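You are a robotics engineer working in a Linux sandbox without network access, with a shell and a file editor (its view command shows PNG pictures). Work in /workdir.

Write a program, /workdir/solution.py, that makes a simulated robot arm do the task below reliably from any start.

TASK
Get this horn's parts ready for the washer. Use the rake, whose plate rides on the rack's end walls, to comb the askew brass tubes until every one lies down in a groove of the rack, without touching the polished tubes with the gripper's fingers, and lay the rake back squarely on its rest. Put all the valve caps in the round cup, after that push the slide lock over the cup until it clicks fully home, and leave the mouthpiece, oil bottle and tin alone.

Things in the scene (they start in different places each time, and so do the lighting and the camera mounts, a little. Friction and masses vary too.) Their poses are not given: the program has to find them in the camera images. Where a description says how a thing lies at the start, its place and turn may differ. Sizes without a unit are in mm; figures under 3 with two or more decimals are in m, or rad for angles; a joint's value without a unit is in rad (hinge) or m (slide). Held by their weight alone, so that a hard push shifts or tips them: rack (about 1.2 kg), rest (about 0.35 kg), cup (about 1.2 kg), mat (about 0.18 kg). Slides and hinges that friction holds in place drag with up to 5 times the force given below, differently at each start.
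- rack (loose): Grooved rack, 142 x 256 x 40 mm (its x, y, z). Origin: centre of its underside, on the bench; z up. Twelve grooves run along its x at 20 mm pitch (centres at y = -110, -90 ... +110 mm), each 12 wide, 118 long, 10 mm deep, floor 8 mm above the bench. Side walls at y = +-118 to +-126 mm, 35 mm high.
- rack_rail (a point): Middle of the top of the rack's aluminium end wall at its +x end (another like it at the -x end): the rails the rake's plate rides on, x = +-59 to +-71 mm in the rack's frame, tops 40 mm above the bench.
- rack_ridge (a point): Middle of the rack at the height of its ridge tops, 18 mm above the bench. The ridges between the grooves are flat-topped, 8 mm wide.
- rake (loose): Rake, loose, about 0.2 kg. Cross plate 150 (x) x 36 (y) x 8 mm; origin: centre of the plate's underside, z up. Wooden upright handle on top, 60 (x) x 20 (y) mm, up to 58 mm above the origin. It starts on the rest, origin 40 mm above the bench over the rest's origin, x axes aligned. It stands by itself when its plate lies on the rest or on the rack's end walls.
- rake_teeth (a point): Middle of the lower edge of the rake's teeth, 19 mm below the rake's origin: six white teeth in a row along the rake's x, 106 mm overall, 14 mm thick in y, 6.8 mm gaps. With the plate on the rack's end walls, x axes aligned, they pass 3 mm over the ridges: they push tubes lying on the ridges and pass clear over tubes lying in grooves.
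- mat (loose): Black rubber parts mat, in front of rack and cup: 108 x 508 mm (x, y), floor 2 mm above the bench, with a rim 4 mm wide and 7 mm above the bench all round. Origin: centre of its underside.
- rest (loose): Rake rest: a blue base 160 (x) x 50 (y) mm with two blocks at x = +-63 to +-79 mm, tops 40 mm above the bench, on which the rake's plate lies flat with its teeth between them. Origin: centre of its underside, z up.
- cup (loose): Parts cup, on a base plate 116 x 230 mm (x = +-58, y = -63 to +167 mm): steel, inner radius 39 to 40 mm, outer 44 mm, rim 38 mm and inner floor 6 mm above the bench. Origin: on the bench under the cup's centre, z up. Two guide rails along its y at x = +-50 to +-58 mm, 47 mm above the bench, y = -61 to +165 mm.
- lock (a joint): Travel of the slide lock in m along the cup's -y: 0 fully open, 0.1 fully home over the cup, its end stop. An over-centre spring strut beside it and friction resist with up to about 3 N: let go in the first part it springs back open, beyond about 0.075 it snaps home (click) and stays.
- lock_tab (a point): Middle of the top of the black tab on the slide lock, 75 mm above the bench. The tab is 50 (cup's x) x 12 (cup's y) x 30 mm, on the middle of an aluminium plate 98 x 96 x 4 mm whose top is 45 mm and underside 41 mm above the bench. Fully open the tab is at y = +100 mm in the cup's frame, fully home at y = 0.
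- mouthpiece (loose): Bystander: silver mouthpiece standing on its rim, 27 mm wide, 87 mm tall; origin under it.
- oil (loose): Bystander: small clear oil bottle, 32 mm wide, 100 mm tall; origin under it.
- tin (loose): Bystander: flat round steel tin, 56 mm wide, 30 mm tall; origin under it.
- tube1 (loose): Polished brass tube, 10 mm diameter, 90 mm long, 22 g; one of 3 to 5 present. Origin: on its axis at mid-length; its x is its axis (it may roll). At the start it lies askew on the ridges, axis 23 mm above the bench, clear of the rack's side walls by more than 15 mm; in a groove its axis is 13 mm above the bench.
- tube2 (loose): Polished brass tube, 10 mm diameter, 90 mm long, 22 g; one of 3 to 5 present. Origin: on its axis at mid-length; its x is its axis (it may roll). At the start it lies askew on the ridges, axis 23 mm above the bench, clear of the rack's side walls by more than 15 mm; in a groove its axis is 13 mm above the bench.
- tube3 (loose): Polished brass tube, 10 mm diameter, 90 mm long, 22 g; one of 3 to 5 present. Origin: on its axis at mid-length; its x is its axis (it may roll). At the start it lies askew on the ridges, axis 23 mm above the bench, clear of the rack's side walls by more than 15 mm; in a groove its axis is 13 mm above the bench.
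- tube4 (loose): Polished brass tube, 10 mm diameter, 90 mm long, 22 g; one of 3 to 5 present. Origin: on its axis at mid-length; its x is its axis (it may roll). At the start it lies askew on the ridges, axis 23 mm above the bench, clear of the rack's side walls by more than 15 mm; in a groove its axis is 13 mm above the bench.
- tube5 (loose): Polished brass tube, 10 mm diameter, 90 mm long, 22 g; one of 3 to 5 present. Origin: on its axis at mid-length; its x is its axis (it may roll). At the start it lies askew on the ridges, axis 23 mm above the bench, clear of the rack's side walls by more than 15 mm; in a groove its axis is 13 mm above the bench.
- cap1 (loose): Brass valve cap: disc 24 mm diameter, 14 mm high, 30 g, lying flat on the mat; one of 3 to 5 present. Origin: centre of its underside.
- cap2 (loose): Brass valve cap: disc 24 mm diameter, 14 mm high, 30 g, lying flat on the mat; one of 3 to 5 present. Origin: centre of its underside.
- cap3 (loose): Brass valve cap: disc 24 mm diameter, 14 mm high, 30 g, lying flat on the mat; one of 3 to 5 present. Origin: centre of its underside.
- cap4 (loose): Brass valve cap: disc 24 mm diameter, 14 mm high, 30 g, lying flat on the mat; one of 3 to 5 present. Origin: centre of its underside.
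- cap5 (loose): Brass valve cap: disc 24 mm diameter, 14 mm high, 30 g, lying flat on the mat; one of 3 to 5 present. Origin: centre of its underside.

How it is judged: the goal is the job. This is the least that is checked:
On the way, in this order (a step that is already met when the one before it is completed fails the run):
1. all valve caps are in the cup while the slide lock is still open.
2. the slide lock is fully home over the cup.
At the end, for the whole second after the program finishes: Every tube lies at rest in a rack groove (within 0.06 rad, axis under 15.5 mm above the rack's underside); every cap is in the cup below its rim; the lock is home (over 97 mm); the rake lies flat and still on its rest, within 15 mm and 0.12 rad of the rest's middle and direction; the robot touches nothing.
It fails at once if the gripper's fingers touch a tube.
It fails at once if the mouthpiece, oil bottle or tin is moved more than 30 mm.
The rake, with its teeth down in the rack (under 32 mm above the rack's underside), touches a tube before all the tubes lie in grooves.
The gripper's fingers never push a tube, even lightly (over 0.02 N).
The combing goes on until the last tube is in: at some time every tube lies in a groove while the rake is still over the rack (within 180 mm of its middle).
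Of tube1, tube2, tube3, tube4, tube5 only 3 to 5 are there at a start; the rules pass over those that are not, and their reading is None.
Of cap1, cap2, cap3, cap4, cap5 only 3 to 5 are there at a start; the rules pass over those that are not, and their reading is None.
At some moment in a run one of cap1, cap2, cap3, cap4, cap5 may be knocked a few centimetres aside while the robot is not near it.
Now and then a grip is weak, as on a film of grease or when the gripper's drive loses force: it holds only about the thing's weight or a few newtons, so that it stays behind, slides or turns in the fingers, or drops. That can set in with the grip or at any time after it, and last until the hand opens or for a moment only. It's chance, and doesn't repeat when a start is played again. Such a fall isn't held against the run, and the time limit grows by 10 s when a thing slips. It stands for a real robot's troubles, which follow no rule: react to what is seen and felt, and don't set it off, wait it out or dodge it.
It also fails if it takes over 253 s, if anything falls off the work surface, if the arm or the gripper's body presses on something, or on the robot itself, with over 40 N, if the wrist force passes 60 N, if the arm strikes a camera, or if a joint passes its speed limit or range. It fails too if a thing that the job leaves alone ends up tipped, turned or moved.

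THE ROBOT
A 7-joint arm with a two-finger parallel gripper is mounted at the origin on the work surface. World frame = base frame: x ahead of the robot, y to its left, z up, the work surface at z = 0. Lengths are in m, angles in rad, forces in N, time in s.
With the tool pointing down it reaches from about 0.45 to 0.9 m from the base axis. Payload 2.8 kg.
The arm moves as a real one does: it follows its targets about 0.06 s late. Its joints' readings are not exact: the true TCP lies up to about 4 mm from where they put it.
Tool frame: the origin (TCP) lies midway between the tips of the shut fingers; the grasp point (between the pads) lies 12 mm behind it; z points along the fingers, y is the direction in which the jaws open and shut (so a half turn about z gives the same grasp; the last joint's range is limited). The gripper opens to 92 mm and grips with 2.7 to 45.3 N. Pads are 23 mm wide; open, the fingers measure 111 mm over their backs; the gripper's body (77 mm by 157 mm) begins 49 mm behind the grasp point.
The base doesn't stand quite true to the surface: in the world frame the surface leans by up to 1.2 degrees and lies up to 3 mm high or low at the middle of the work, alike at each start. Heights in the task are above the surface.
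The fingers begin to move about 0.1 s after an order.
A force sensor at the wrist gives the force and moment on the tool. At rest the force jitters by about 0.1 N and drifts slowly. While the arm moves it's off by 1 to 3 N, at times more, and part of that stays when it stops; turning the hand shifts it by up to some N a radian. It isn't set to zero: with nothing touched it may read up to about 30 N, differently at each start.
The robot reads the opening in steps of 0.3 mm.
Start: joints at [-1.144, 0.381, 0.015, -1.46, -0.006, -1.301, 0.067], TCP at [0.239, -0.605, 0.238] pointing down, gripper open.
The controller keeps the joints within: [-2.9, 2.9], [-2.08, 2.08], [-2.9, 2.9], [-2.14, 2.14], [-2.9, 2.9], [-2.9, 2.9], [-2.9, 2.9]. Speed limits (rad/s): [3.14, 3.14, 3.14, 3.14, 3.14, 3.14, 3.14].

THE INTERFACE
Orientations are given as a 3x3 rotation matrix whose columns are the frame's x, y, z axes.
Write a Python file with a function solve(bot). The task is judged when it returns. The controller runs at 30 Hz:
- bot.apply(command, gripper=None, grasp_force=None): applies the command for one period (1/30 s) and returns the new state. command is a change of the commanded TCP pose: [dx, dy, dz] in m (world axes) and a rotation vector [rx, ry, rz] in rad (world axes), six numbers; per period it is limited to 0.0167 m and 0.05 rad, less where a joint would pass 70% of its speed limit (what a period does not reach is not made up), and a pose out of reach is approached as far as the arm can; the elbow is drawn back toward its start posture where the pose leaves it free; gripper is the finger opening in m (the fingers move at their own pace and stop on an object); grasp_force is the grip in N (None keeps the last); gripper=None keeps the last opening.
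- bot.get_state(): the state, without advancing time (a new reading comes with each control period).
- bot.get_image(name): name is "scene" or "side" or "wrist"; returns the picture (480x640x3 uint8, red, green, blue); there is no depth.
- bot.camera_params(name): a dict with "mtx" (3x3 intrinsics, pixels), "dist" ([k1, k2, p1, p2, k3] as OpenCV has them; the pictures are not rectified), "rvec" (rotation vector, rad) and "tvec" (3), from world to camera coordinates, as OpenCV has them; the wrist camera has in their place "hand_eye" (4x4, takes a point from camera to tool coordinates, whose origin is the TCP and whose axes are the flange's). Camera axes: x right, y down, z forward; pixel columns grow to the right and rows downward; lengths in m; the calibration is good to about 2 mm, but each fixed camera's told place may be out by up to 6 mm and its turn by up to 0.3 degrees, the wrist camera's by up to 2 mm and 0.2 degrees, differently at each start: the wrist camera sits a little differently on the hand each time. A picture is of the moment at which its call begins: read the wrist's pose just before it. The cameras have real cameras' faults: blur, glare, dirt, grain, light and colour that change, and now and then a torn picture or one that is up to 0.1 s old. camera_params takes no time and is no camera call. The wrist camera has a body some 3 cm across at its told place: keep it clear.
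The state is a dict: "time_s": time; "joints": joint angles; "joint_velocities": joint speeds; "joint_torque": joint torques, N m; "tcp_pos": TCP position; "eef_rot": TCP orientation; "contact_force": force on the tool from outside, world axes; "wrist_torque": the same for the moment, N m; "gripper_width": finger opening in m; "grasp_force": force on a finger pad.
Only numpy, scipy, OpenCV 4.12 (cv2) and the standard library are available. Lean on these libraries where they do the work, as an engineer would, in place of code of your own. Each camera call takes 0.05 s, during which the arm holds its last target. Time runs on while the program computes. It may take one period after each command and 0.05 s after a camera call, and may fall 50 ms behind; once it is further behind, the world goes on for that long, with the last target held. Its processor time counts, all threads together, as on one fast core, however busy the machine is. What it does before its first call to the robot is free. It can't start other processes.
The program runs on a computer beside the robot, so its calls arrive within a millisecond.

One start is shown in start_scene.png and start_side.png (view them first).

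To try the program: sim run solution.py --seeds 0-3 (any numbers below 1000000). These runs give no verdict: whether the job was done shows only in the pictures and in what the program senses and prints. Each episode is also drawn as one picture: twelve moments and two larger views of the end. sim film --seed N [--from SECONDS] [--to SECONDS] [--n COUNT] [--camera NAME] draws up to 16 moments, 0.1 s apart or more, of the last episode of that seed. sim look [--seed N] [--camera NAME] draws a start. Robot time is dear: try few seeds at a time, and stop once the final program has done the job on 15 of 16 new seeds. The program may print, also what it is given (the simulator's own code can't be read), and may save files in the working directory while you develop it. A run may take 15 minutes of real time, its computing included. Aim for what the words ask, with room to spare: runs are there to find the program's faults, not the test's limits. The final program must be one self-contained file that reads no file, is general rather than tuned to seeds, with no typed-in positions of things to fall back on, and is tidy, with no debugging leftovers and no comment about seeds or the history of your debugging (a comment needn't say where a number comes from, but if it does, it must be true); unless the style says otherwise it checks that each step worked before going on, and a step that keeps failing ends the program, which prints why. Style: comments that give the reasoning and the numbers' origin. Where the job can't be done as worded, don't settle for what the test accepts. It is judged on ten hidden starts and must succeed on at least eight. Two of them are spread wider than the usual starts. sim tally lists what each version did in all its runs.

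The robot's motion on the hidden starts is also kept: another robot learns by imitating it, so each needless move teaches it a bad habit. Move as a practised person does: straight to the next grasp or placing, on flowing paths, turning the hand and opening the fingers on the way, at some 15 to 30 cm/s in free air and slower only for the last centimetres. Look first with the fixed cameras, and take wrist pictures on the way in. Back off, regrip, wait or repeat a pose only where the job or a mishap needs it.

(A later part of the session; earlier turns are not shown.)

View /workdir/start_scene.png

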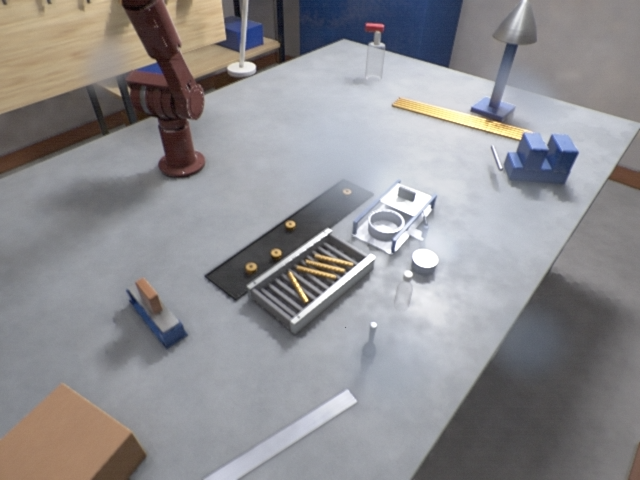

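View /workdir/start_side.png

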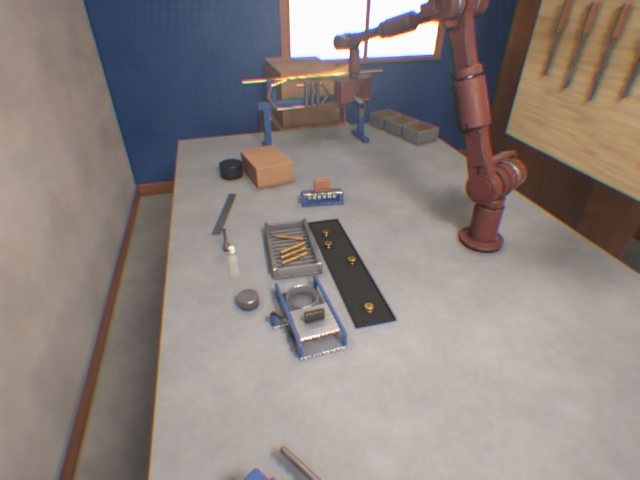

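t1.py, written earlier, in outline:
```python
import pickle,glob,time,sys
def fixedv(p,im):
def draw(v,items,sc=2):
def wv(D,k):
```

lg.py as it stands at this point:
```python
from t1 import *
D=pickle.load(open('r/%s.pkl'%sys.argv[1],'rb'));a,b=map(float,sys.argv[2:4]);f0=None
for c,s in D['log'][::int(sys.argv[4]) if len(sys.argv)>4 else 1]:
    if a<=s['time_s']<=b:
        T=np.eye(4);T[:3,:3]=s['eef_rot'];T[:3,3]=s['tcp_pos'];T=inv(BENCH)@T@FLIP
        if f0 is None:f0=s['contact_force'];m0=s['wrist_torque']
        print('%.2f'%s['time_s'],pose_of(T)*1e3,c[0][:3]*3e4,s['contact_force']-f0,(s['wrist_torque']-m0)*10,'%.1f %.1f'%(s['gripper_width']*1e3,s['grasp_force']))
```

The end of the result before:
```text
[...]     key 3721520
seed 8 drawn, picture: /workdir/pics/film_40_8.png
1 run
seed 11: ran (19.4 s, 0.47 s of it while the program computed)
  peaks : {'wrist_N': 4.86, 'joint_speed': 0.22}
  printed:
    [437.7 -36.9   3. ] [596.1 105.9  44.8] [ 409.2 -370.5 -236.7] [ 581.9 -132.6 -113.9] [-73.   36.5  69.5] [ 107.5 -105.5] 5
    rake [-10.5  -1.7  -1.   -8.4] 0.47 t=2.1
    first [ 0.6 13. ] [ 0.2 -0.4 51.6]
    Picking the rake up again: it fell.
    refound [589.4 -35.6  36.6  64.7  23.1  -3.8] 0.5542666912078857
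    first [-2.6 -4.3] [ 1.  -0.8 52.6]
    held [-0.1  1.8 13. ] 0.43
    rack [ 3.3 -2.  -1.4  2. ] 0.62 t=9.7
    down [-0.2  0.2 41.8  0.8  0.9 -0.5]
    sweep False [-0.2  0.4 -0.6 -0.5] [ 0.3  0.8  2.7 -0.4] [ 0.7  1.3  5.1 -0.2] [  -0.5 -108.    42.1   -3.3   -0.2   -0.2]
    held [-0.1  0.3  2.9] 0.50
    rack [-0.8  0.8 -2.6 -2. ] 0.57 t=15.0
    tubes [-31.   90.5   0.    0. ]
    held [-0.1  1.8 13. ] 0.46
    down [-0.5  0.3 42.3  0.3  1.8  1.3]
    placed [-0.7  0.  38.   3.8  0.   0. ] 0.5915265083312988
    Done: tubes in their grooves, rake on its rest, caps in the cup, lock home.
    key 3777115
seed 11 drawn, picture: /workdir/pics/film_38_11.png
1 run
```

```bash
cd /workdir; python3 - <<'E'
from t1 import *
o=[]
for k,ii in (('4133705',[4]),('3721520',[4,5]),('4241398',[4,5,6,8,10,11]),('3777115',[4,7,8])):
    D=pickle.load(open('r/%s.pkl'%k,'rb'))
    for i in ii:
        im=D['im'][min(i,len(D['im'])-1)][2][:420,:,::-1].copy();cv2.putText(im,'%s %d %.1f'%(k,i,D['im'][min(i,len(D['im'])-1)][1]['time_s']),(5,410),0,.7,(0,255,0),2);o.append(im)
tile(o,3)
E
python3 lg.py 4241398 10.8 20 4 | awk '{print}' | cut -c1-150 | sed -n '1,80p'
```

View /workdir/m.png

```text
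10.92 [645.2  67.5 113.7  75.3  -4.1   3.6] [ -3.1  -0.4 -63.3] [0. 0. 0.] [0. 0. 0.] 19.8 40.0
11.10 [644.2  65.1 103.   72.4   0.1  -0.1] [ -3.9 -11.  -35.8] [ 0.1 -3.4  2. ] [-3.8 -0.6 -0. ] 23.2 0.0
11.23 [644.5  61.9  97.3  68.5  -0.5  -0.7] [  -0.2   -4.2 -117. ] [ 0.3 -1.9  2.9] [-1.9 -0.3 -0.1] 24.1 0.7
11.37 [651.   60.3  96.3  67.8 -17.4  -6.2] [-11.    3.4 -24.7] [-6.8 -0.2 37.9] [-4.9 11.7 -0.9] 24.1 18.0
11.50 [651.7  60.3  96.4  68.  -21.2  -5.8] [-10.9   5.6 -10.8] [-6.2 -0.5 37.7] [-5.5 10.5 -0.9] 24.1 17.7
11.63 [651.7  60.3  96.4  67.6 -23.8  -4.7] [-10.9   5.4 -10.8] [-4.6 -0.5 37.3] [-5.4  7.4 -0.5] 24.1 17.6
11.77 [651.6  60.3  96.3  67.3 -26.3  -3.8] [-10.9   5.3 -10.8] [-3.5 -0.4 38.7] [-5.4  5.1 -0.3] 24.1 18.4
11.90 [652.   55.8  96.5  62.9 -28.5  -2.8] [-11.   10.6 -25.3] [-3.3  0.4 43.2] [3.4 6.1 0.1] 8.7 26.2
12.03 [652.1  56.8  96.7  61.2 -30.9  -2.2] [-10.9  10.7 -10.8] [-2.8 -1.8 45.8] [-1.8  5.6 -0.1] 4.0 21.8
12.17 [651.2  69.8  96.7  69.9 -32.8   9.9] [-10.9 -10.9 -10.7] [-4.9  7.8 50.6] [ 4.5  7.7 -0.9] 33.4 24.6
12.30 [651.9  63.7  96.9  76.9 -36.9  -3.8] [-10.9 -10.9 -10.7] [ 1.1 -5.9 42. ] [-23.2  -2.9  -0.8] 64.3 18.6
12.43 [634.3  59.5  74.8  60.1   7.    4.6] [ 8.7 10.9 12.3] [-5.  -2.3 -0.3] [-2.8  3.6 -0. ] 69.5 0.0
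12.57 [632.4  65.4  72.6  71.   13.6   6. ] [ 11.7 -10.  135.6] [ 0.1 -1.6  1.2] [-1.9 -0.6 -0.1] 69.8 0.0
12.70 [631.7  63.   92.3  67.8  21.5   4.6] [ 12.4  -5.4 246.6] [ 0.  -1.6  1.5] [-2.  -0.3 -0.1] 70.1 0.0
12.83 [635.4  63.2 125.7  67.6  13.3   4.3] [ 12.2  -3.1 204.7] [ 0.1 -1.6  1.8] [-2.1 -0.6 -0.1] 70.1 0.0
12.97 [637.4  63.7 149.8  69.7   9.5   3.1] [11.2 -6.1 63. ] [-0.1 -1.9  2.9] [-2.1 -0.6 -0.1] 70.1 0.0
13.38 [638.9  61.7 157.1  68.2   7.8   0.6] [10.7 -6.1 -1.3] [-0.5 -1.9  1.8] [-2.  -0.4  0. ] 70.1 0.0
13.52 [640.3  60.4 157.4  66.    4.3  -0.1] [  5.1  35.7 -86.8] [ 0.  -2.3  2.6] [-2.5 -0.4 -0.1] 70.1 0.0
13.65 [643.4  65.8 144.3  64.6  -4.7   0.4] [ -10.3   70.3 -203.7] [ 0.5 -2.1  2.8] [-2.2 -0.4 -0.1] 70.1 0.0
13.78 [641.5  75.9 115.4  64.1  -1.8  -0.1] [ -15.    81.1 -203.7] [-0.2 -1.7  2.3] [-2.  -0.3 -0.1] 70.1 0.0
13.92 [639.3  87.   90.7  66.1   1.5  -0.1] [ -3.5  29.9 -86.7] [-0.2 -2.5  1.4] [-2.  -0.3 -0. ] 70.1 0.0
14.05 [638.3  92.8  81.3  69.8   2.5   0.3] [  5.1 -10.5 -27.5] [-0.1 -1.6  2. ] [-2.  -0.2 -0.1] 70.1 0.0
14.18 [639.3  93.   75.3  69.7  -0.2   0.8] [   1.1  -11.5 -118.8] [-0.  -1.5  2.8] [-1.9 -0.4 -0.2] 70.1 0.0
14.32 [638.7  91.4  57.4  68.2   2.2   0.4] [   1.9  -11.1 -141.8] [-0.2 -1.3  2.2] [-2.2 -0.5 -0.1] 70.1 0.0
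14.45 [638.8  88.8  37.6  64.9   2.9  -0.2] [   2.9   -1.8 -141.3] [-0.  -1.9  2.6] [-2.  -0.4 -0. ] 70.1 0.0
14.58 [642.6  84.7  26.9  61.5  -3.1  -1.4] [-6.1 10.8 -0. ] [-2.6 -0.5 26.1] [11.   7.5  1.2] 70.1 11.9
14.72 [643.1  91.6  26.8  65.9  -6.9   3.5] [-10.7   2.2  10.9] [-2.8  5.7 24.9] [16.9  5.1 -0.1] 54.1 11.5
14.85 [644.1  84.2  26.8  58.2 -11.9  -1.4] [-10.7   7.7  10.8] [ 2.9 -3.9 17.9] [ 8.5 -3.8  0. ] 25.0 42.2
15.03 [643.7  83.9  26.9  58.5 -12.   -1.8] [-10.7  10.9  19.8] [ 5.7 -3.  13.5] [ 7.8 -8.5  0.3] 24.4 41.5
15.17 [638.4  83.6  27.1  61.5  -0.1  -2.9] [-2.6 11.4 99.6] [ 3.9 -5.  -0.2] [ 1.5 -5.8  1.9] 16.7 38.9
15.30 [633.   83.8  30.8  64.5  12.9  -6. ] [10.8 10.8 -0.1] [ 2.1 -4.3 -5.2] [-6.3 -4.6  1.8] 7.4 39.9
15.43 [633.1  94.1  33.2  67.3  12.3   3.7] [10.9 -6.8 10.8] [-0.3 -2.   1.3] [-1.9 -0.3 -0. ] 31.2 0.0
15.57 [636.2  97.4  36.4  72.9   5.    5.1] [ 10.9 -10.7  10.8] [-0.1 -1.8  2. ] [-2.1 -0.5 -0. ] 63.3 0.0
15.70 [637.9  95.5  38.5  71.8   2.9   2.7] [  7.9 -10.7  20.6] [-0.  -1.8  2. ] [-2.  -0.4 -0.2] 69.5 0.0
15.83 [638.6  92.9  43.4  69.5   2.7   0.4] [  4.9 -10.1 113.6] [-0.2 -1.8  1.9] [-2.  -0.5 -0.2] 69.8 0.0
15.97 [639.3  89.3  62.8  65.6   2.   -0.9] [  4.1  -2.6 243.1] [-0.6 -1.5  1.2] [-2.  -0.4 -0.2] 70.1 0.0
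16.10 [640.3  87.6  97.8  64.   -0.7  -1.8] [  0.6   7.4 283.3] [ 0.1 -0.5  1.9] [-2.1 -0.4 -0. ] 70.1 0.0
16.23 [640.8  87.5 135.2  63.4  -3.2  -1.3] [ -2.2   7.2 215.5] [ 0.3 -1.9  1.8] [-2.  -0.4 -0.1] 70.1 0.0
16.37 [640.6  87.5 160.6  62.8  -3.7  -0.9] [-3.2  6.6 80.2] [ 0.2 -1.6  3.2] [-2.  -0.4  0. ] 70.1 0.0
16.50 [639.7  88.4 167.3  63.6  -0.2   0.2] [-0.9  4.   1.1] [-0.1 -1.8  2.2] [-2.1 -0.5 -0. ] 70.1 0.0
16.80 [639.1  91.2 167.   68.1   1.2   3.3] [ -5.5  20.  -56.2] [-0.2 -2.5  2.3] [-2.4 -0.4  0. ] 70.1 0.0
16.93 [639.2  98.9 157.2  81.5  -1.6  28.2] [ -27.3   76.5 -175.8] [ 0.4 -2.4  2. ] [-2.3 -0.4 -0.1] 70.1 0.0
17.07 [634.7 112.  131.2 107.5   6.1  79.3] [ -29.5   74.  -194.7] [-0.7 -1.8  1.8] [-2.1 -0.5 -0.1] 70.1 0.0
17.20 [631.  119.5 107.3 124.6  14.1 125.1] [-10.5  37.8 -86.9] [-0.8 -1.3  1.6] [-2.4 -0.6 -0.1] 70.1 0.0
17.33 [630.3 119.8  98.3 126.4  16.6 141.4] [  0.4   2.6 -27.3] [-0.1 -2.4  1.8] [-3.  -0.5 -0.1] 70.1 0.0
17.47 [630.8 121.   92.4 126.   13.6 143. ] [  -5.6   13.6 -117.7] [ 0.1 -1.4  3.7] [-2.7 -0.6 -0.2] 70.1 0.0
17.60 [629.7 122.   74.8 123.6  15.7 142.3] [  -5.6   22.8 -140.5] [-0.3 -2.3  2.5] [-2.8 -0.6 -0.1] 70.1 0.0
17.73 [628.6 125.3  55.4 123.3  16.7 141.9] [  -3.1   21.5 -140. ] [ 0.  -1.9  2.7] [-2.7 -0.6 -0.2] 70.1 0.0
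17.87 [628.  128.   39.6 125.7  18.9 139.6] [ -0.1   8.9 -72.4] [-1.5 -0.8 17.3] [-2.9  2.5  0.1] 69.8 6.8
18.00 [628.3 128.1  39.4 119.9  17.4 136.5] [ 1.2  1.9 -0. ] [-5.3 -2.2 21.3] [-6.7  9.3 -0.9] 69.8 9.4
18.13 [630.  125.2  37.3 120.5  10.8 137.7] [-4.3 10.8  2.7] [-0.7 -2.9  1.6] [-3.5 -0.7 -0.1] 46.3 0.0
18.27 [627.3 134.8  35.9 129.9  14.  146.1] [  4.2 -10.7  10.8] [-0.1 -1.1  2.6] [-2.  -0.5 -0.2] 12.7 0.0
18.40 [626.6 132.3  35.9 129.2  17.6 145.2] [  7.  -10.7  10.8] [-0.2 -1.9  2.1] [-2.7 -0.7 -0.1] 0.6 0.0
18.53 [627.5 129.1  36.6 125.8  17.9 142.6] [ 6.  -4.3 10.8] [-0.3 -2.   2.3] [-2.9 -0.7 -0.1] 0.3 0.0
18.67 [628.8 128.1  38.3 123.6  15.5 141.6] [0.5 1.3 5.5] [-0.1 -1.7  1.8] [-2.9 -0.8 -0.1] 24.1 0.0
18.80 [629.5 127.8  39.9 122.5  13.  141.3] [-2.9  2.6 -1.3] [-0.1 -1.6  2.3] [-2.8 -0.6 -0.1] 57.8 0.0
18.93 [629.7 127.7  40.4 122.1  12.3 141.2] [-3.7  3.2 -2.9] [-0.2 -1.5  2.2] [-2.8 -0.7 -0.1] 69.2 0.0
19.07 [628.9 127.8  41.8 122.4  14.2 141.2] [-1.8  3.7 75.1] [-0.1 -2.2  1.5] [-2.9 -0.6 -0.1] 69.8 0.0
19.20 [628.3 128.5  55.7 123.1  15.4 141.6] [  2.7   2.4 205.2] [-1.1 -2.   1.4] [-3.  -0.7 -0.3] 70.1 0.0
19.33 [628.9 128.9  86.6 123.6  13.5 141.8] [  1.5   0.6 278.7] [ 0.3 -1.   2.5] [-2.8 -0.7 -0.2] 70.1 0.0
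19.47 [629.3 128.9 124.3 123.7  11.7 141.7] [ -0.6   0.3 255.3] [ 0.5 -1.4  2.5] [-2.7 -0.6 -0.1] 70.1 0.0
19.60 [629.4 128.9 155.9 123.6  10.7 141.7] [ -1.9  -0.2 140.2] [-0.7 -2.1  3. ] [-2.7 -0.6 -0.1] 70.1 0.0
19.73 [629.  128.7 170.6 123.6  12.3 141.6] [-1.7 -0.4 24.8] [-0.2 -1.7  2.9] [-2.7 -0.6 -0.1] 70.1 0.0
```

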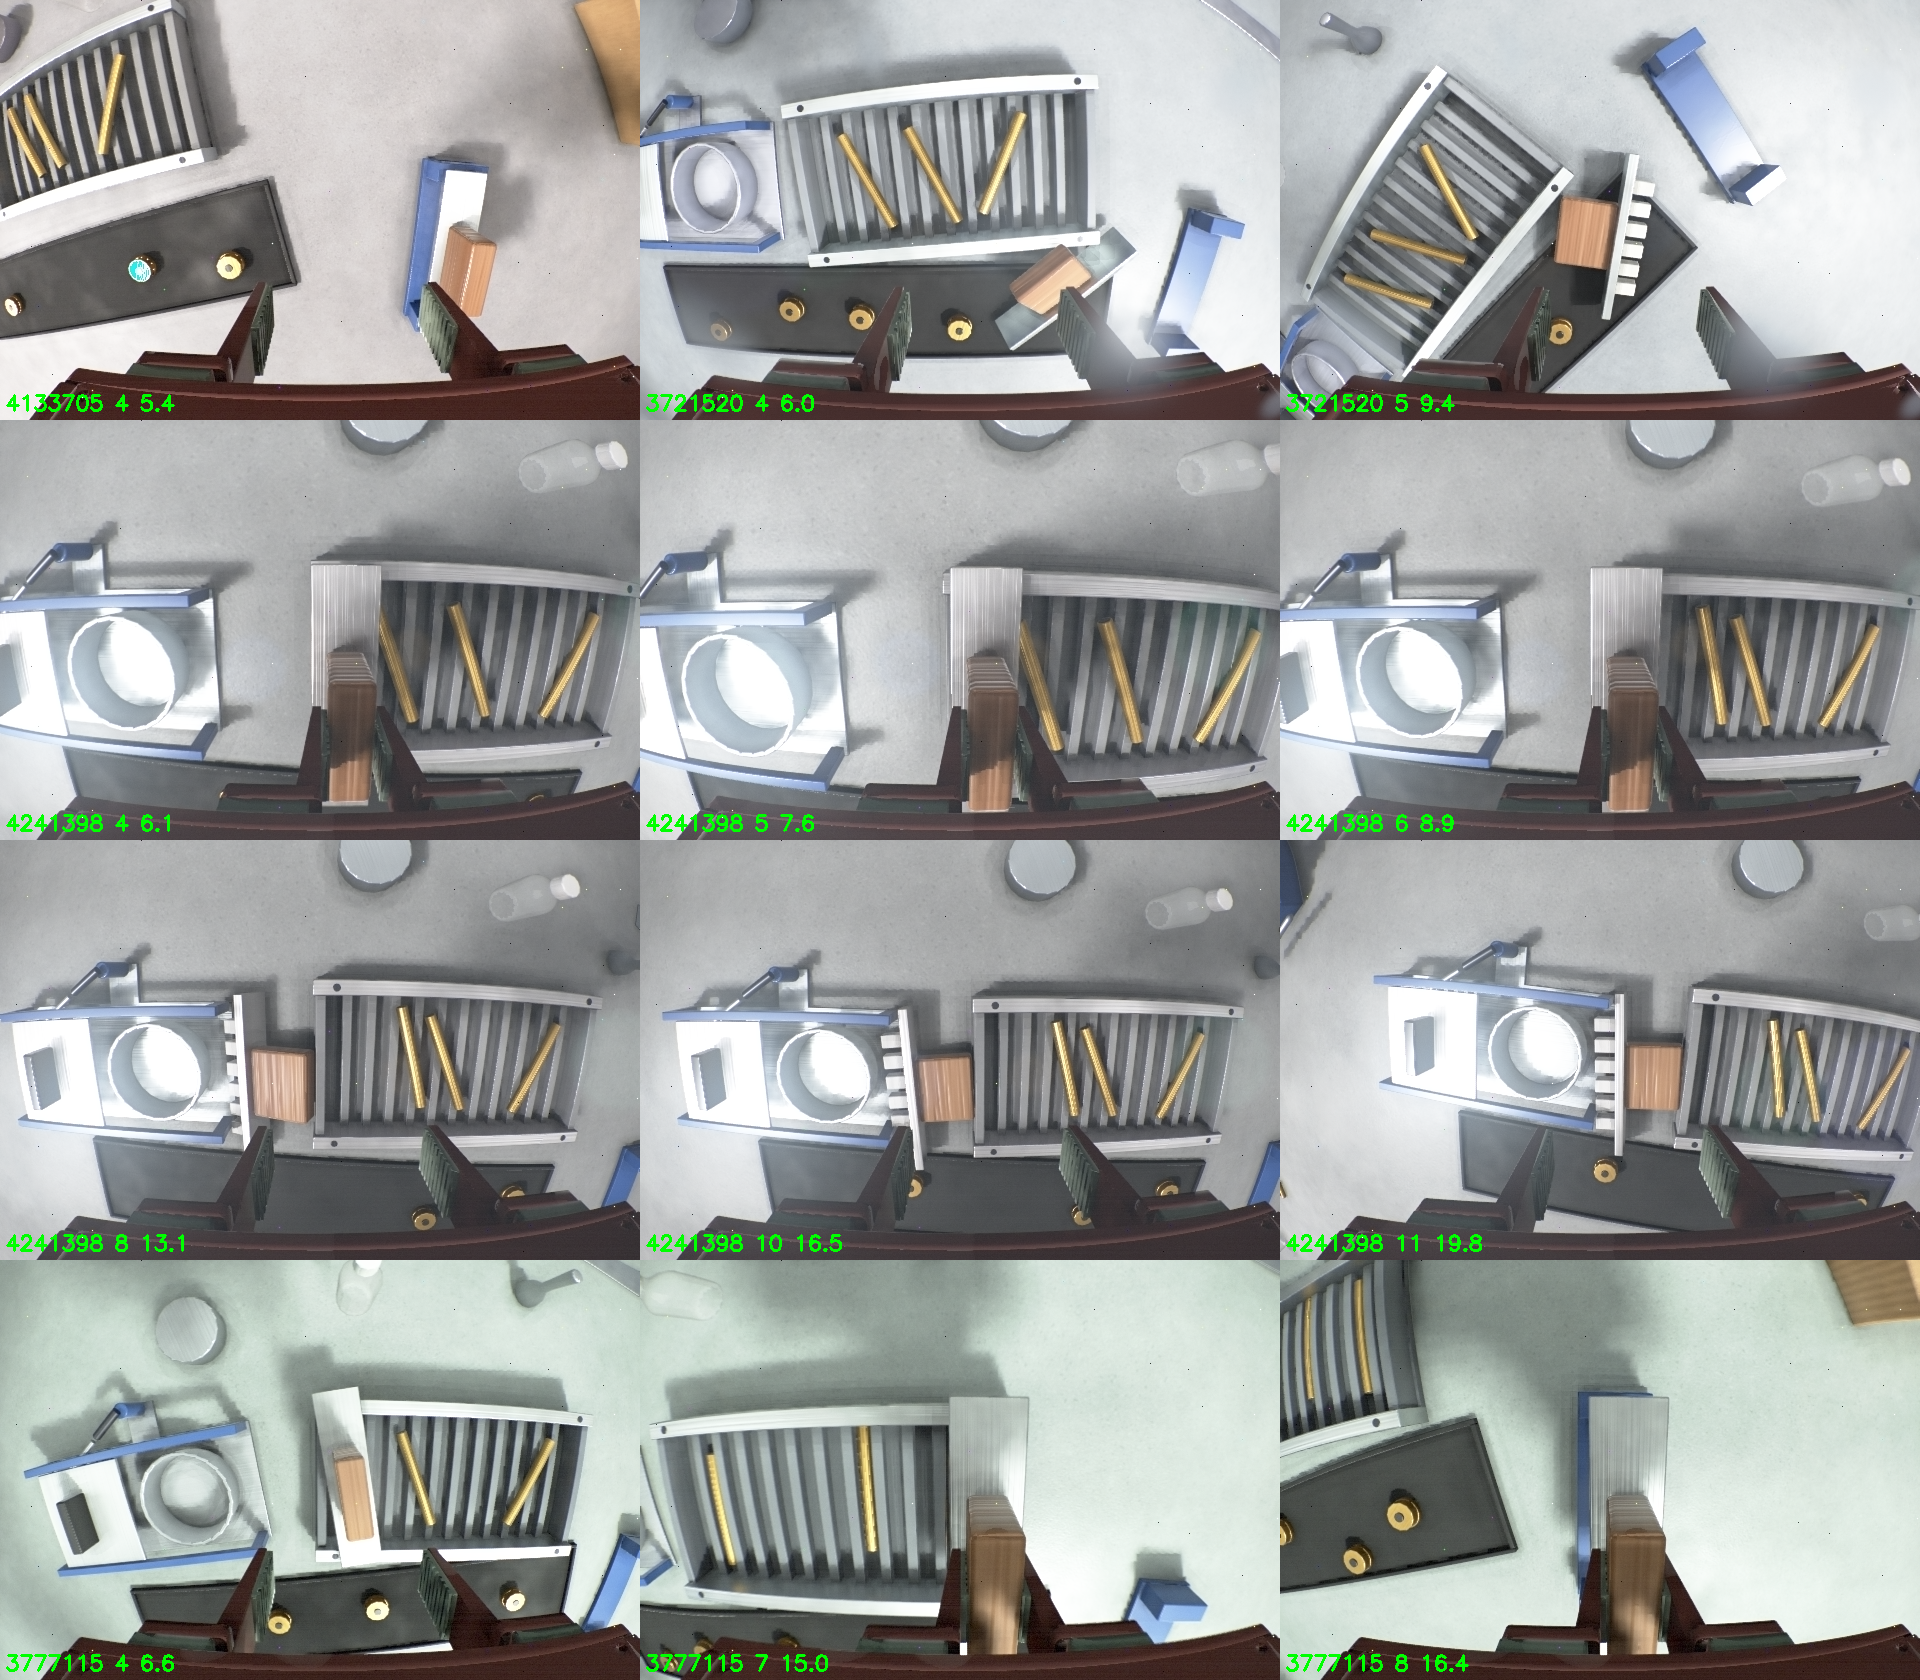

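```bash
cd /workdir; mkdir -p keep; cp r/4133705.pkl r/3721520.pkl r/4241398.pkl r/3777115.pkl keep/; cat > fr.py <<'E'
def find_handle(view, near):
    """The outline (undistorted, at unit depth) of the wooden patch nearest a point, or None."""
    rgb = cv2.GaussianBlur(view.image.astype(np.float32), (5, 5), 0)
    bench = rgb[:300:8, ::8].reshape(-1, 3) + 1
    rgb /= np.median(bench / bench.mean(1, keepdims=True), axis=0)
    r, g, b = cv2.split(rgb)
    # Wood is yellower than the arm and redder than brass; the opening takes out the tubes.
    wood = (r - b > 0.17 * r + 8) & (g - b > 0.2 * (r - b)) & (g - b < 0.66 * (r - b))
    wood = cv2.morphologyEx(np.uint8(wood), cv2.MORPH_CLOSE, np.ones((3, 3)))
    wood = cv2.morphologyEx(wood, cv2.MORPH_OPEN, cv2.getStructuringElement(cv2.MORPH_ELLIPSE, (15, 15)))
    patches = [c[:, 0] for c in cv2.findContours(wood, cv2.RETR_EXTERNAL, cv2.CHAIN_APPROX_NONE)[0]
               if 1100 < cv2.contourArea(c) < 12000]  # pixels: over a cap's, under a carton's
    if not patches:
        return None
    patch = min(patches, key=lambda c: np.linalg.norm(c.mean(0) - view.project(near)))
    return cv2.undistortPoints(np.float32(patch[:, None]), view.K, view.dist)[:, 0]


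def find_rake(view, outline, yaw):
    """The frame of a rake that may lie any way up, from its handle's outline, and the fit's strength.

    For each trial attitude, the outline's place and size give the handle's place. Those whose
    shape matches best go on to the edge fit, where plate and teeth tell them apart."""
    a = np.arange(16) * np.pi / 8
    directions = np.c_[np.cos(a), np.sin(a)]
    extent = (outline @ directions.T).max(0)
    corners = np.array([HANDLE[i, range(3)] for i in np.ndindex(2, 2, 2)])

    def misfit(T):
        p = moved(inv(view.camera) @ T, corners)
        return (p[:, :2] / p[:, 2:] @ directions.T).max(0)

    middle = (extent[[0, 4]] - extent[[8, 12]]) / 2
    trials = []
    for turn, pitch, roll in product(np.arange(-8, 8) * np.pi / 16, (0, 0.2, -0.2), np.arange(-5, 6) * 0.345):
        T, depth = frame(0, 0, 0, yaw + turn, pitch, roll), 0.25
        for _ in range(3):
            T[:3, 3] = moved(view.camera, np.r_[middle, 1] * depth) - T[:3, :3] @ HANDLE.mean(0)
            seen = misfit(T)
            depth *= seen.sum() / extent.sum()
        trials.append((np.std(seen - extent) * depth, T))
    trials = [trial for trial in trials if 0 < trial[1][2, 3] < 0.075]
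    trials.sort(key=lambda trial: trial[0])
    fits = [fit(WHOLE_RAKE, [view], T, (0.003, 0.003, 0.006, 0.08, 0.08, 0.15), 3 * MM) for _, T in trials[:24]]
    return best_of([(T, score - 10 * abs(misfit(T) - extent).mean()) for T, score in fits] or [(None, 0)])
E
cat > t8.py <<'E'
from t1 import *
from itertools import product
HANDLE=RAKE.boxes[1];WHOLE_RAKE=Shape(4,RAKE.boxes+[box(x,x+12,-7,7,-19,0) for x in np.linspace(-53,41,6)])
exec(open('fr.py').read())
o=[]
for k,ii in (('4133705',[2,4]),('3721520',[4,5]),('4241398',[8,10,11]),('3777115',[4])):
    D=pickle.load(open('keep/%s.pkl'%k,'rb'))
    for i in ii:
        v=wv(D,i);t=time.process_time();ol=find_handle(v,v.hand[:3,3]*[1,1,.2])
        T,s=find_rake(v,ol,pose_of(v.hand)[3]);print(k,i,pose_of(T)*1e3,'%.2f %.2f'%(s,time.process_time()-t))
        im=draw(v,[(WHOLE_RAKE,T)],2)
        for u in v.project(moved(v.camera,np.c_[ol,np.ones(len(ol))])): cv2.circle(im,tuple((u*2).astype(int)),1,(0,255,0),-1)
        c=np.clip((v.project(T[:3,3])*2).astype(int),300,[980,660]);o.append(im[c[1]-300:c[1]+300,c[0]-300:c[0]+300])
tile(o,4)
D=pickle.load(open('keep/4241398.pkl','rb'));v=wv(D,3);F,_=fit(RAKE,[v],v.hand@frame(z=-.018),(.006,.003,.006,0,.03),1.5*MM);F=inv(v.hand)@F;v=wv(D,4)
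r=[fit(RAKE,[v],v.hand@frame(z=-z*MM,pitch=p)@F,(0.012, 0, 0.006, 0, 0.1), 3 * MM) for z in (0,12,24,36) for p in (-.4,-.2,0,.2,.4)]
for T,s in sorted(r,key=lambda x:-x[1])[:5]:print(pose_of(inv(v.hand@F)@T)*1e3,s)
for f in sorted(glob.glob('f/*')):
    D=pickle.load(open(f,'rb'))
    for n in('scene','side'):
        a,b=[cv2.blur(x.astype('f4').mean(2),(3,3)) for x in D[n][1]];d=abs(a-b).mean(1);print('%.0f/%.0f'%(np.median(d),d.max()),end=' ')
E
python3 t8.py
```

View /workdir/m.png

```text
4133705 2 [ 417.2 -346.5   17.4 -295.2  156.2   27.3] 0.28 2.35
4133705 4 [ 421.5 -359.1   18.8 -336.8   72.7   40. ] 0.31 2.52
3721520 4 [ 486.2 -229.9   20.1 -824.5  -43.1 -959.4] 0.38 2.60
3721520 5 [  466.7  -240.1    18.6  -951.6     1.3 -1821.2] 0.42 3.72
4241398 8 [612.3 126.6  -4.1 103.3 179.4 454.9] 0.28 2.53
4241398 10 [613.8 129.2 -12.3 237.8   3.  507.1] 0.10 2.43
4241398 11 [611.3 122.9   4.6 144.  169.8 245.9] 0.21 3.04
3777115 4 [576.4 -35.8  12.   64.2 154.3  49.9] 0.35 2.76
[ -1.   -0.  -22.4  -0.    7.8   0. ] 0.5122050046920776
[ -0.7  -0.  -22.7  -0.  -26.8   0. ] 0.4983120262622833
[ -1.   -0.  -23.1  -0.    2.1   0. ] 0.49766719341278076
[ -1.    0.  -24.6  -0.   -8.7   0. ] 0.49207744002342224
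[ -0.8  -0.  -23.1  -0.   17.3   0. ] 0.48886460065841675
0/0 7/8 0/0 24/66 0/1 11/14 10/16 10/12 7/12 6/14 1/2 13/22 3/5 3/5 1/2 6/7 3/6 5/7 3/5 0/1 1/2 21/44 4/6 4/8 1/2 4/10 3/6 3/5 20/35 9/14 2/3 8/9 3/5 3/5 0/1 6/11 0/1 9/25 0/0 1/1
```

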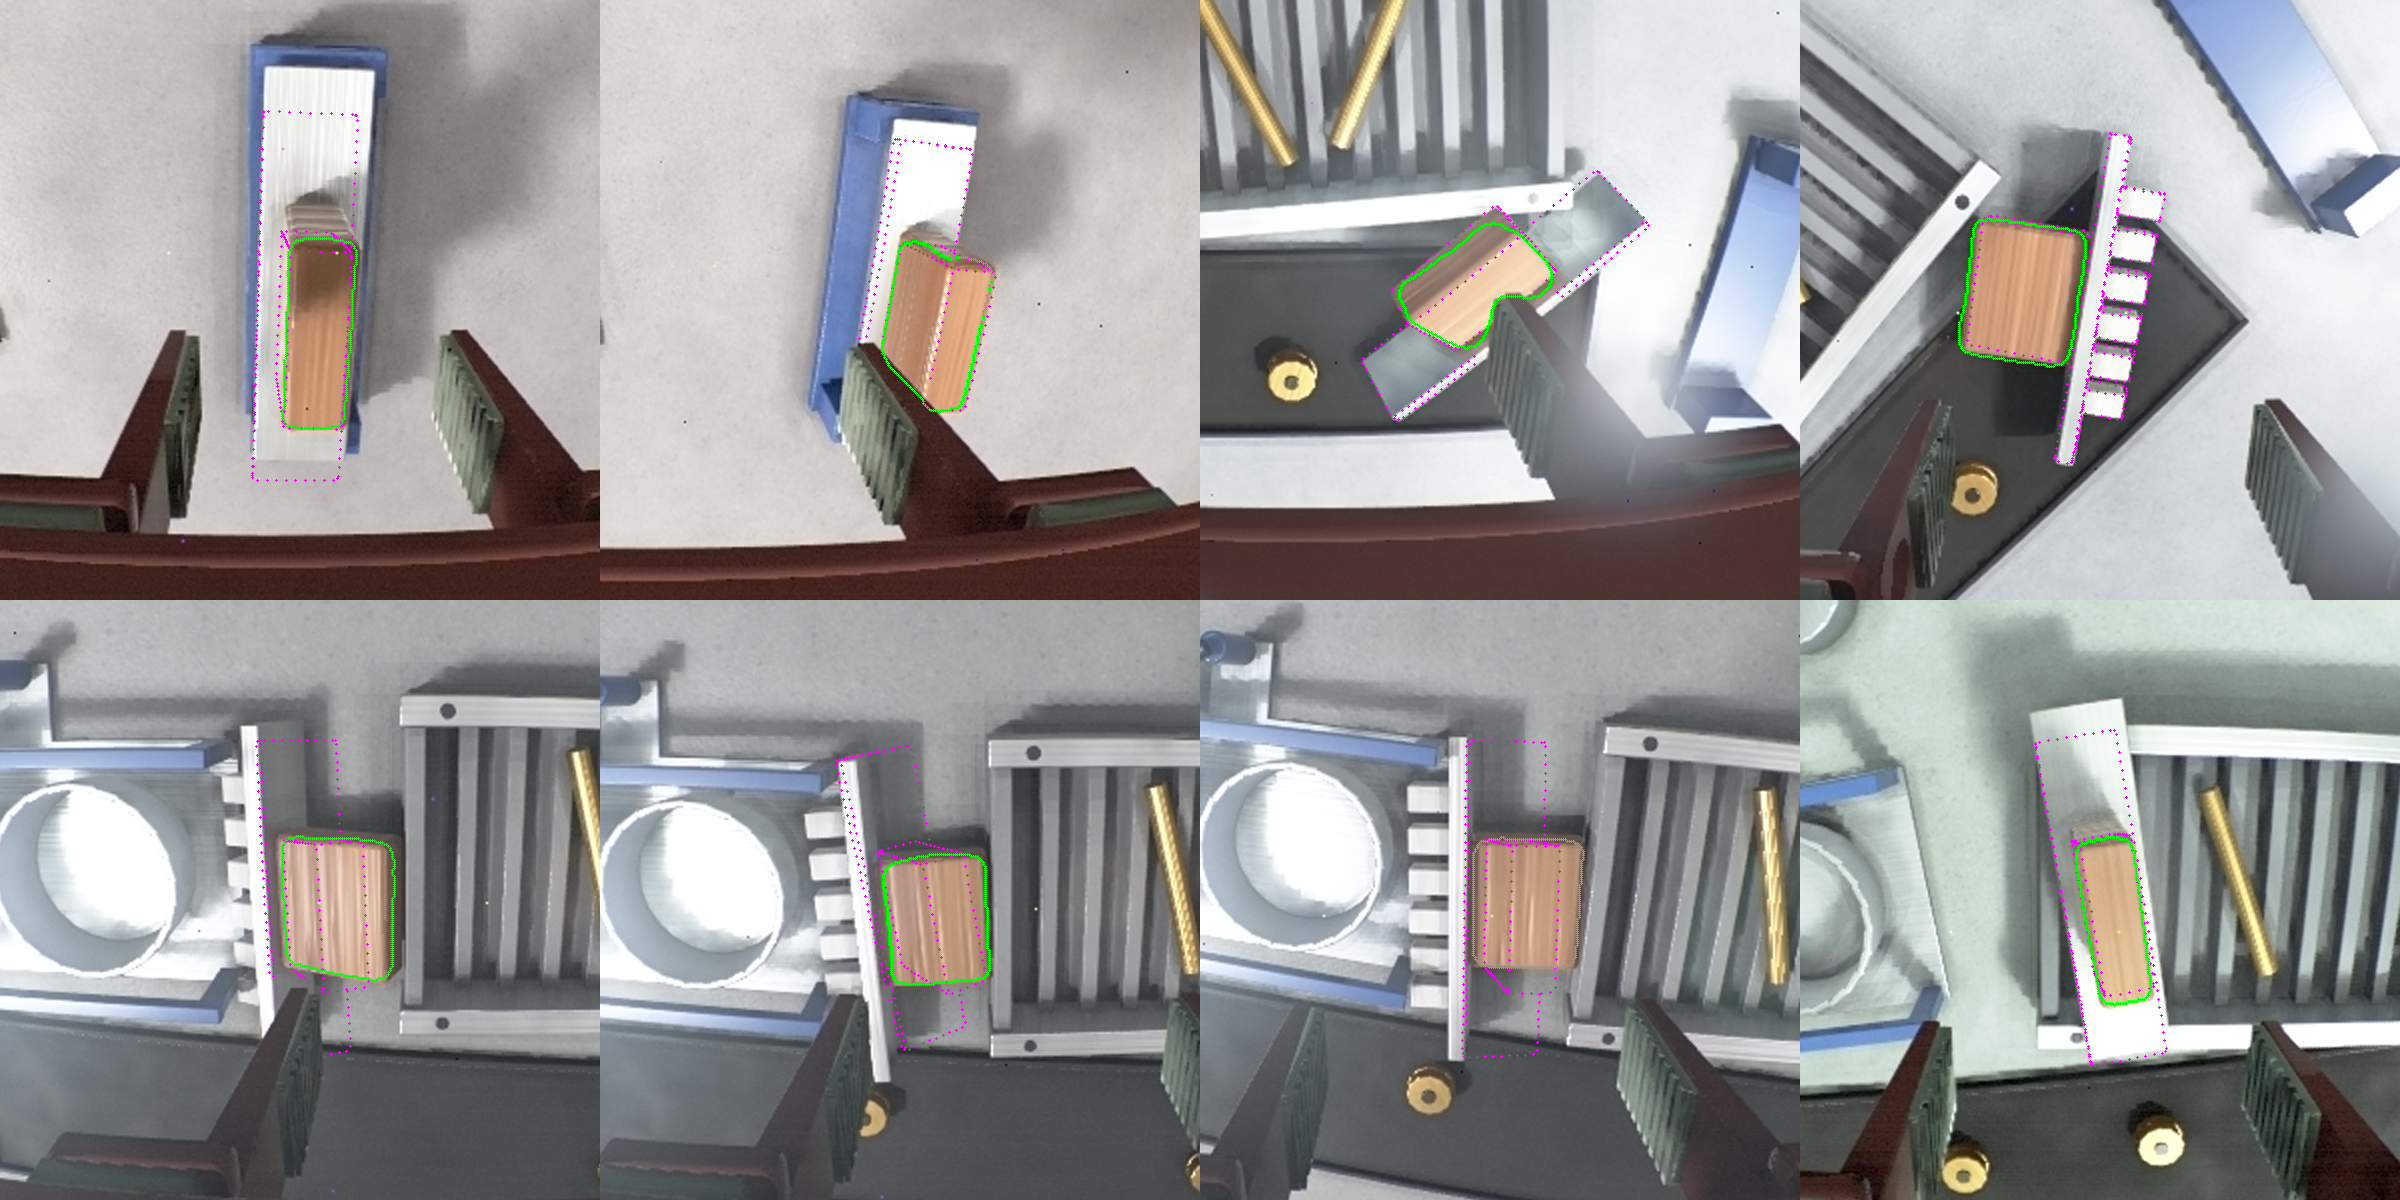

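```bash
cd /workdir; cat > fr.py <<'E'
def find_handle(view, near):
    """Rays to the outline of the wooden patch nearest a point, or None if there is none."""
    rgb = cv2.GaussianBlur(view.image.astype(np.float32), (5, 5), 0)
    bench = rgb[:300:8, ::8].reshape(-1, 3) + 1
    r, g, b = cv2.split(rgb / np.median(bench / bench.mean(1, keepdims=True), axis=0))
    # Wood is yellower than the arm and redder than brass; the opening takes out the tubes.
    wood = (r - b > 0.15 * r + 8) & (g - b > 0.2 * (r - b)) & (g - b < 0.66 * (r - b))
    wood = cv2.morphologyEx(np.uint8(wood), cv2.MORPH_CLOSE, np.ones((3, 3)))
    wood = cv2.morphologyEx(wood, cv2.MORPH_OPEN, cv2.getStructuringElement(cv2.MORPH_ELLIPSE, (15, 15)))
    patches = [c[:, 0] for c in cv2.findContours(wood, cv2.RETR_EXTERNAL, cv2.CHAIN_APPROX_NONE)[0]
               if 1100 < cv2.contourArea(c) < 12000]  # in pixels: more than a cap, less than a carton
    if not patches:
        return None
    patch = min(patches, key=lambda c: np.linalg.norm(c.mean(0) - view.project(near)))
    xy = cv2.undistortPoints(np.float32(patch[:, None]), view.K, view.dist)[:, 0]
    return np.c_[xy, np.ones(len(xy))] @ view.camera[:3, :3].T


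def find_rake(view, rays):
    """The frame of a rake that has been let go, from the rays to its handle, and the fit's strength.

    It can only come to rest in a few ways (height of its origin in mm, roll): on rails, on
    its teeth, tipped onto its plate's edge, or on its side, perhaps with the handle propped."""
    eye, fits = view.camera[:3, 3], []
    ways = [(42, 0), (20, 0)] + [(z, s * roll) for z, roll in ((44, 0.3), (18, 1.), (20, 1.4), (19, 1.73)) for s in SIDES]
    for z, roll in ways:
        middle = moved(frame(z=z * MM, roll=roll), (0, 0, 36 * MM))
        outline = eye + rays * (middle[2] - eye[2]) / rays[:, 2:]
        centre, _, angle = cv2.minAreaRect(np.float32(outline[:, :2]))
        for yaw in np.radians([angle % 90, angle % 90 - 90]):
            start = frame(*centre, 0, yaw) @ frame(y=-middle[1], z=z * MM, roll=roll)
            reach = (0.015, 0.012, 0.006, 0.14) if abs(roll) < 0.8 else (0.015, 0.006, 0.012, 0, 0.14)
            fits.append(fit(WHOLE_RAKE, [view], start, reach, 3 * MM))
    fits.sort(key=lambda found: -found[1])
    return best_of([fit(WHOLE_RAKE, [view], T, (0.002, 0.002, 0.004, 0.03, 0.08, 0.12)) for T, _ in fits[:3]])
E
sed -i '/^D=pickle.load(open(.keep.4241398/,$d; s/T,s=find_rake(v,ol,pose_of(v.hand)\[3\])/T,s=find_rake(v,ol)/; s/moved(v.camera,np.c_\[ol,np.ones(len(ol))\])/v.camera[:3,3]+ol/' t8.py; python3 t8.py
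```

View /workdir/m.png

```text
4133705 2 [ 434.4 -351.8   36.8 -295.3    7.8   -0. ] 0.54 1.81
4133705 4 [ 430.9 -364.1   18.9 -283.4  -11.6 -362.5] 0.55 1.81
3721520 4 [ 484.6 -230.9   18.4 -829.5  -49.7 -985.7] 0.50 1.95
3721520 5 [  466.7  -239.7    17.8  -954.9    27.5 -1759.3] 0.59 2.07
4241398 8 [ 622.   135.3   17.6   66.9   -4.8 1201.6] 0.47 1.99
4241398 10 [ 610.1  145.9   10.2  121.9   36.9 1564.4] 0.51 2.39
4241398 11 [ 611.4  146.2   13.3  132.6   34.8 1601. ] 0.53 1.29
3777115 4 [589.7 -35.7  37.4  65.7  19.5  -9.8] 0.55 1.30
```

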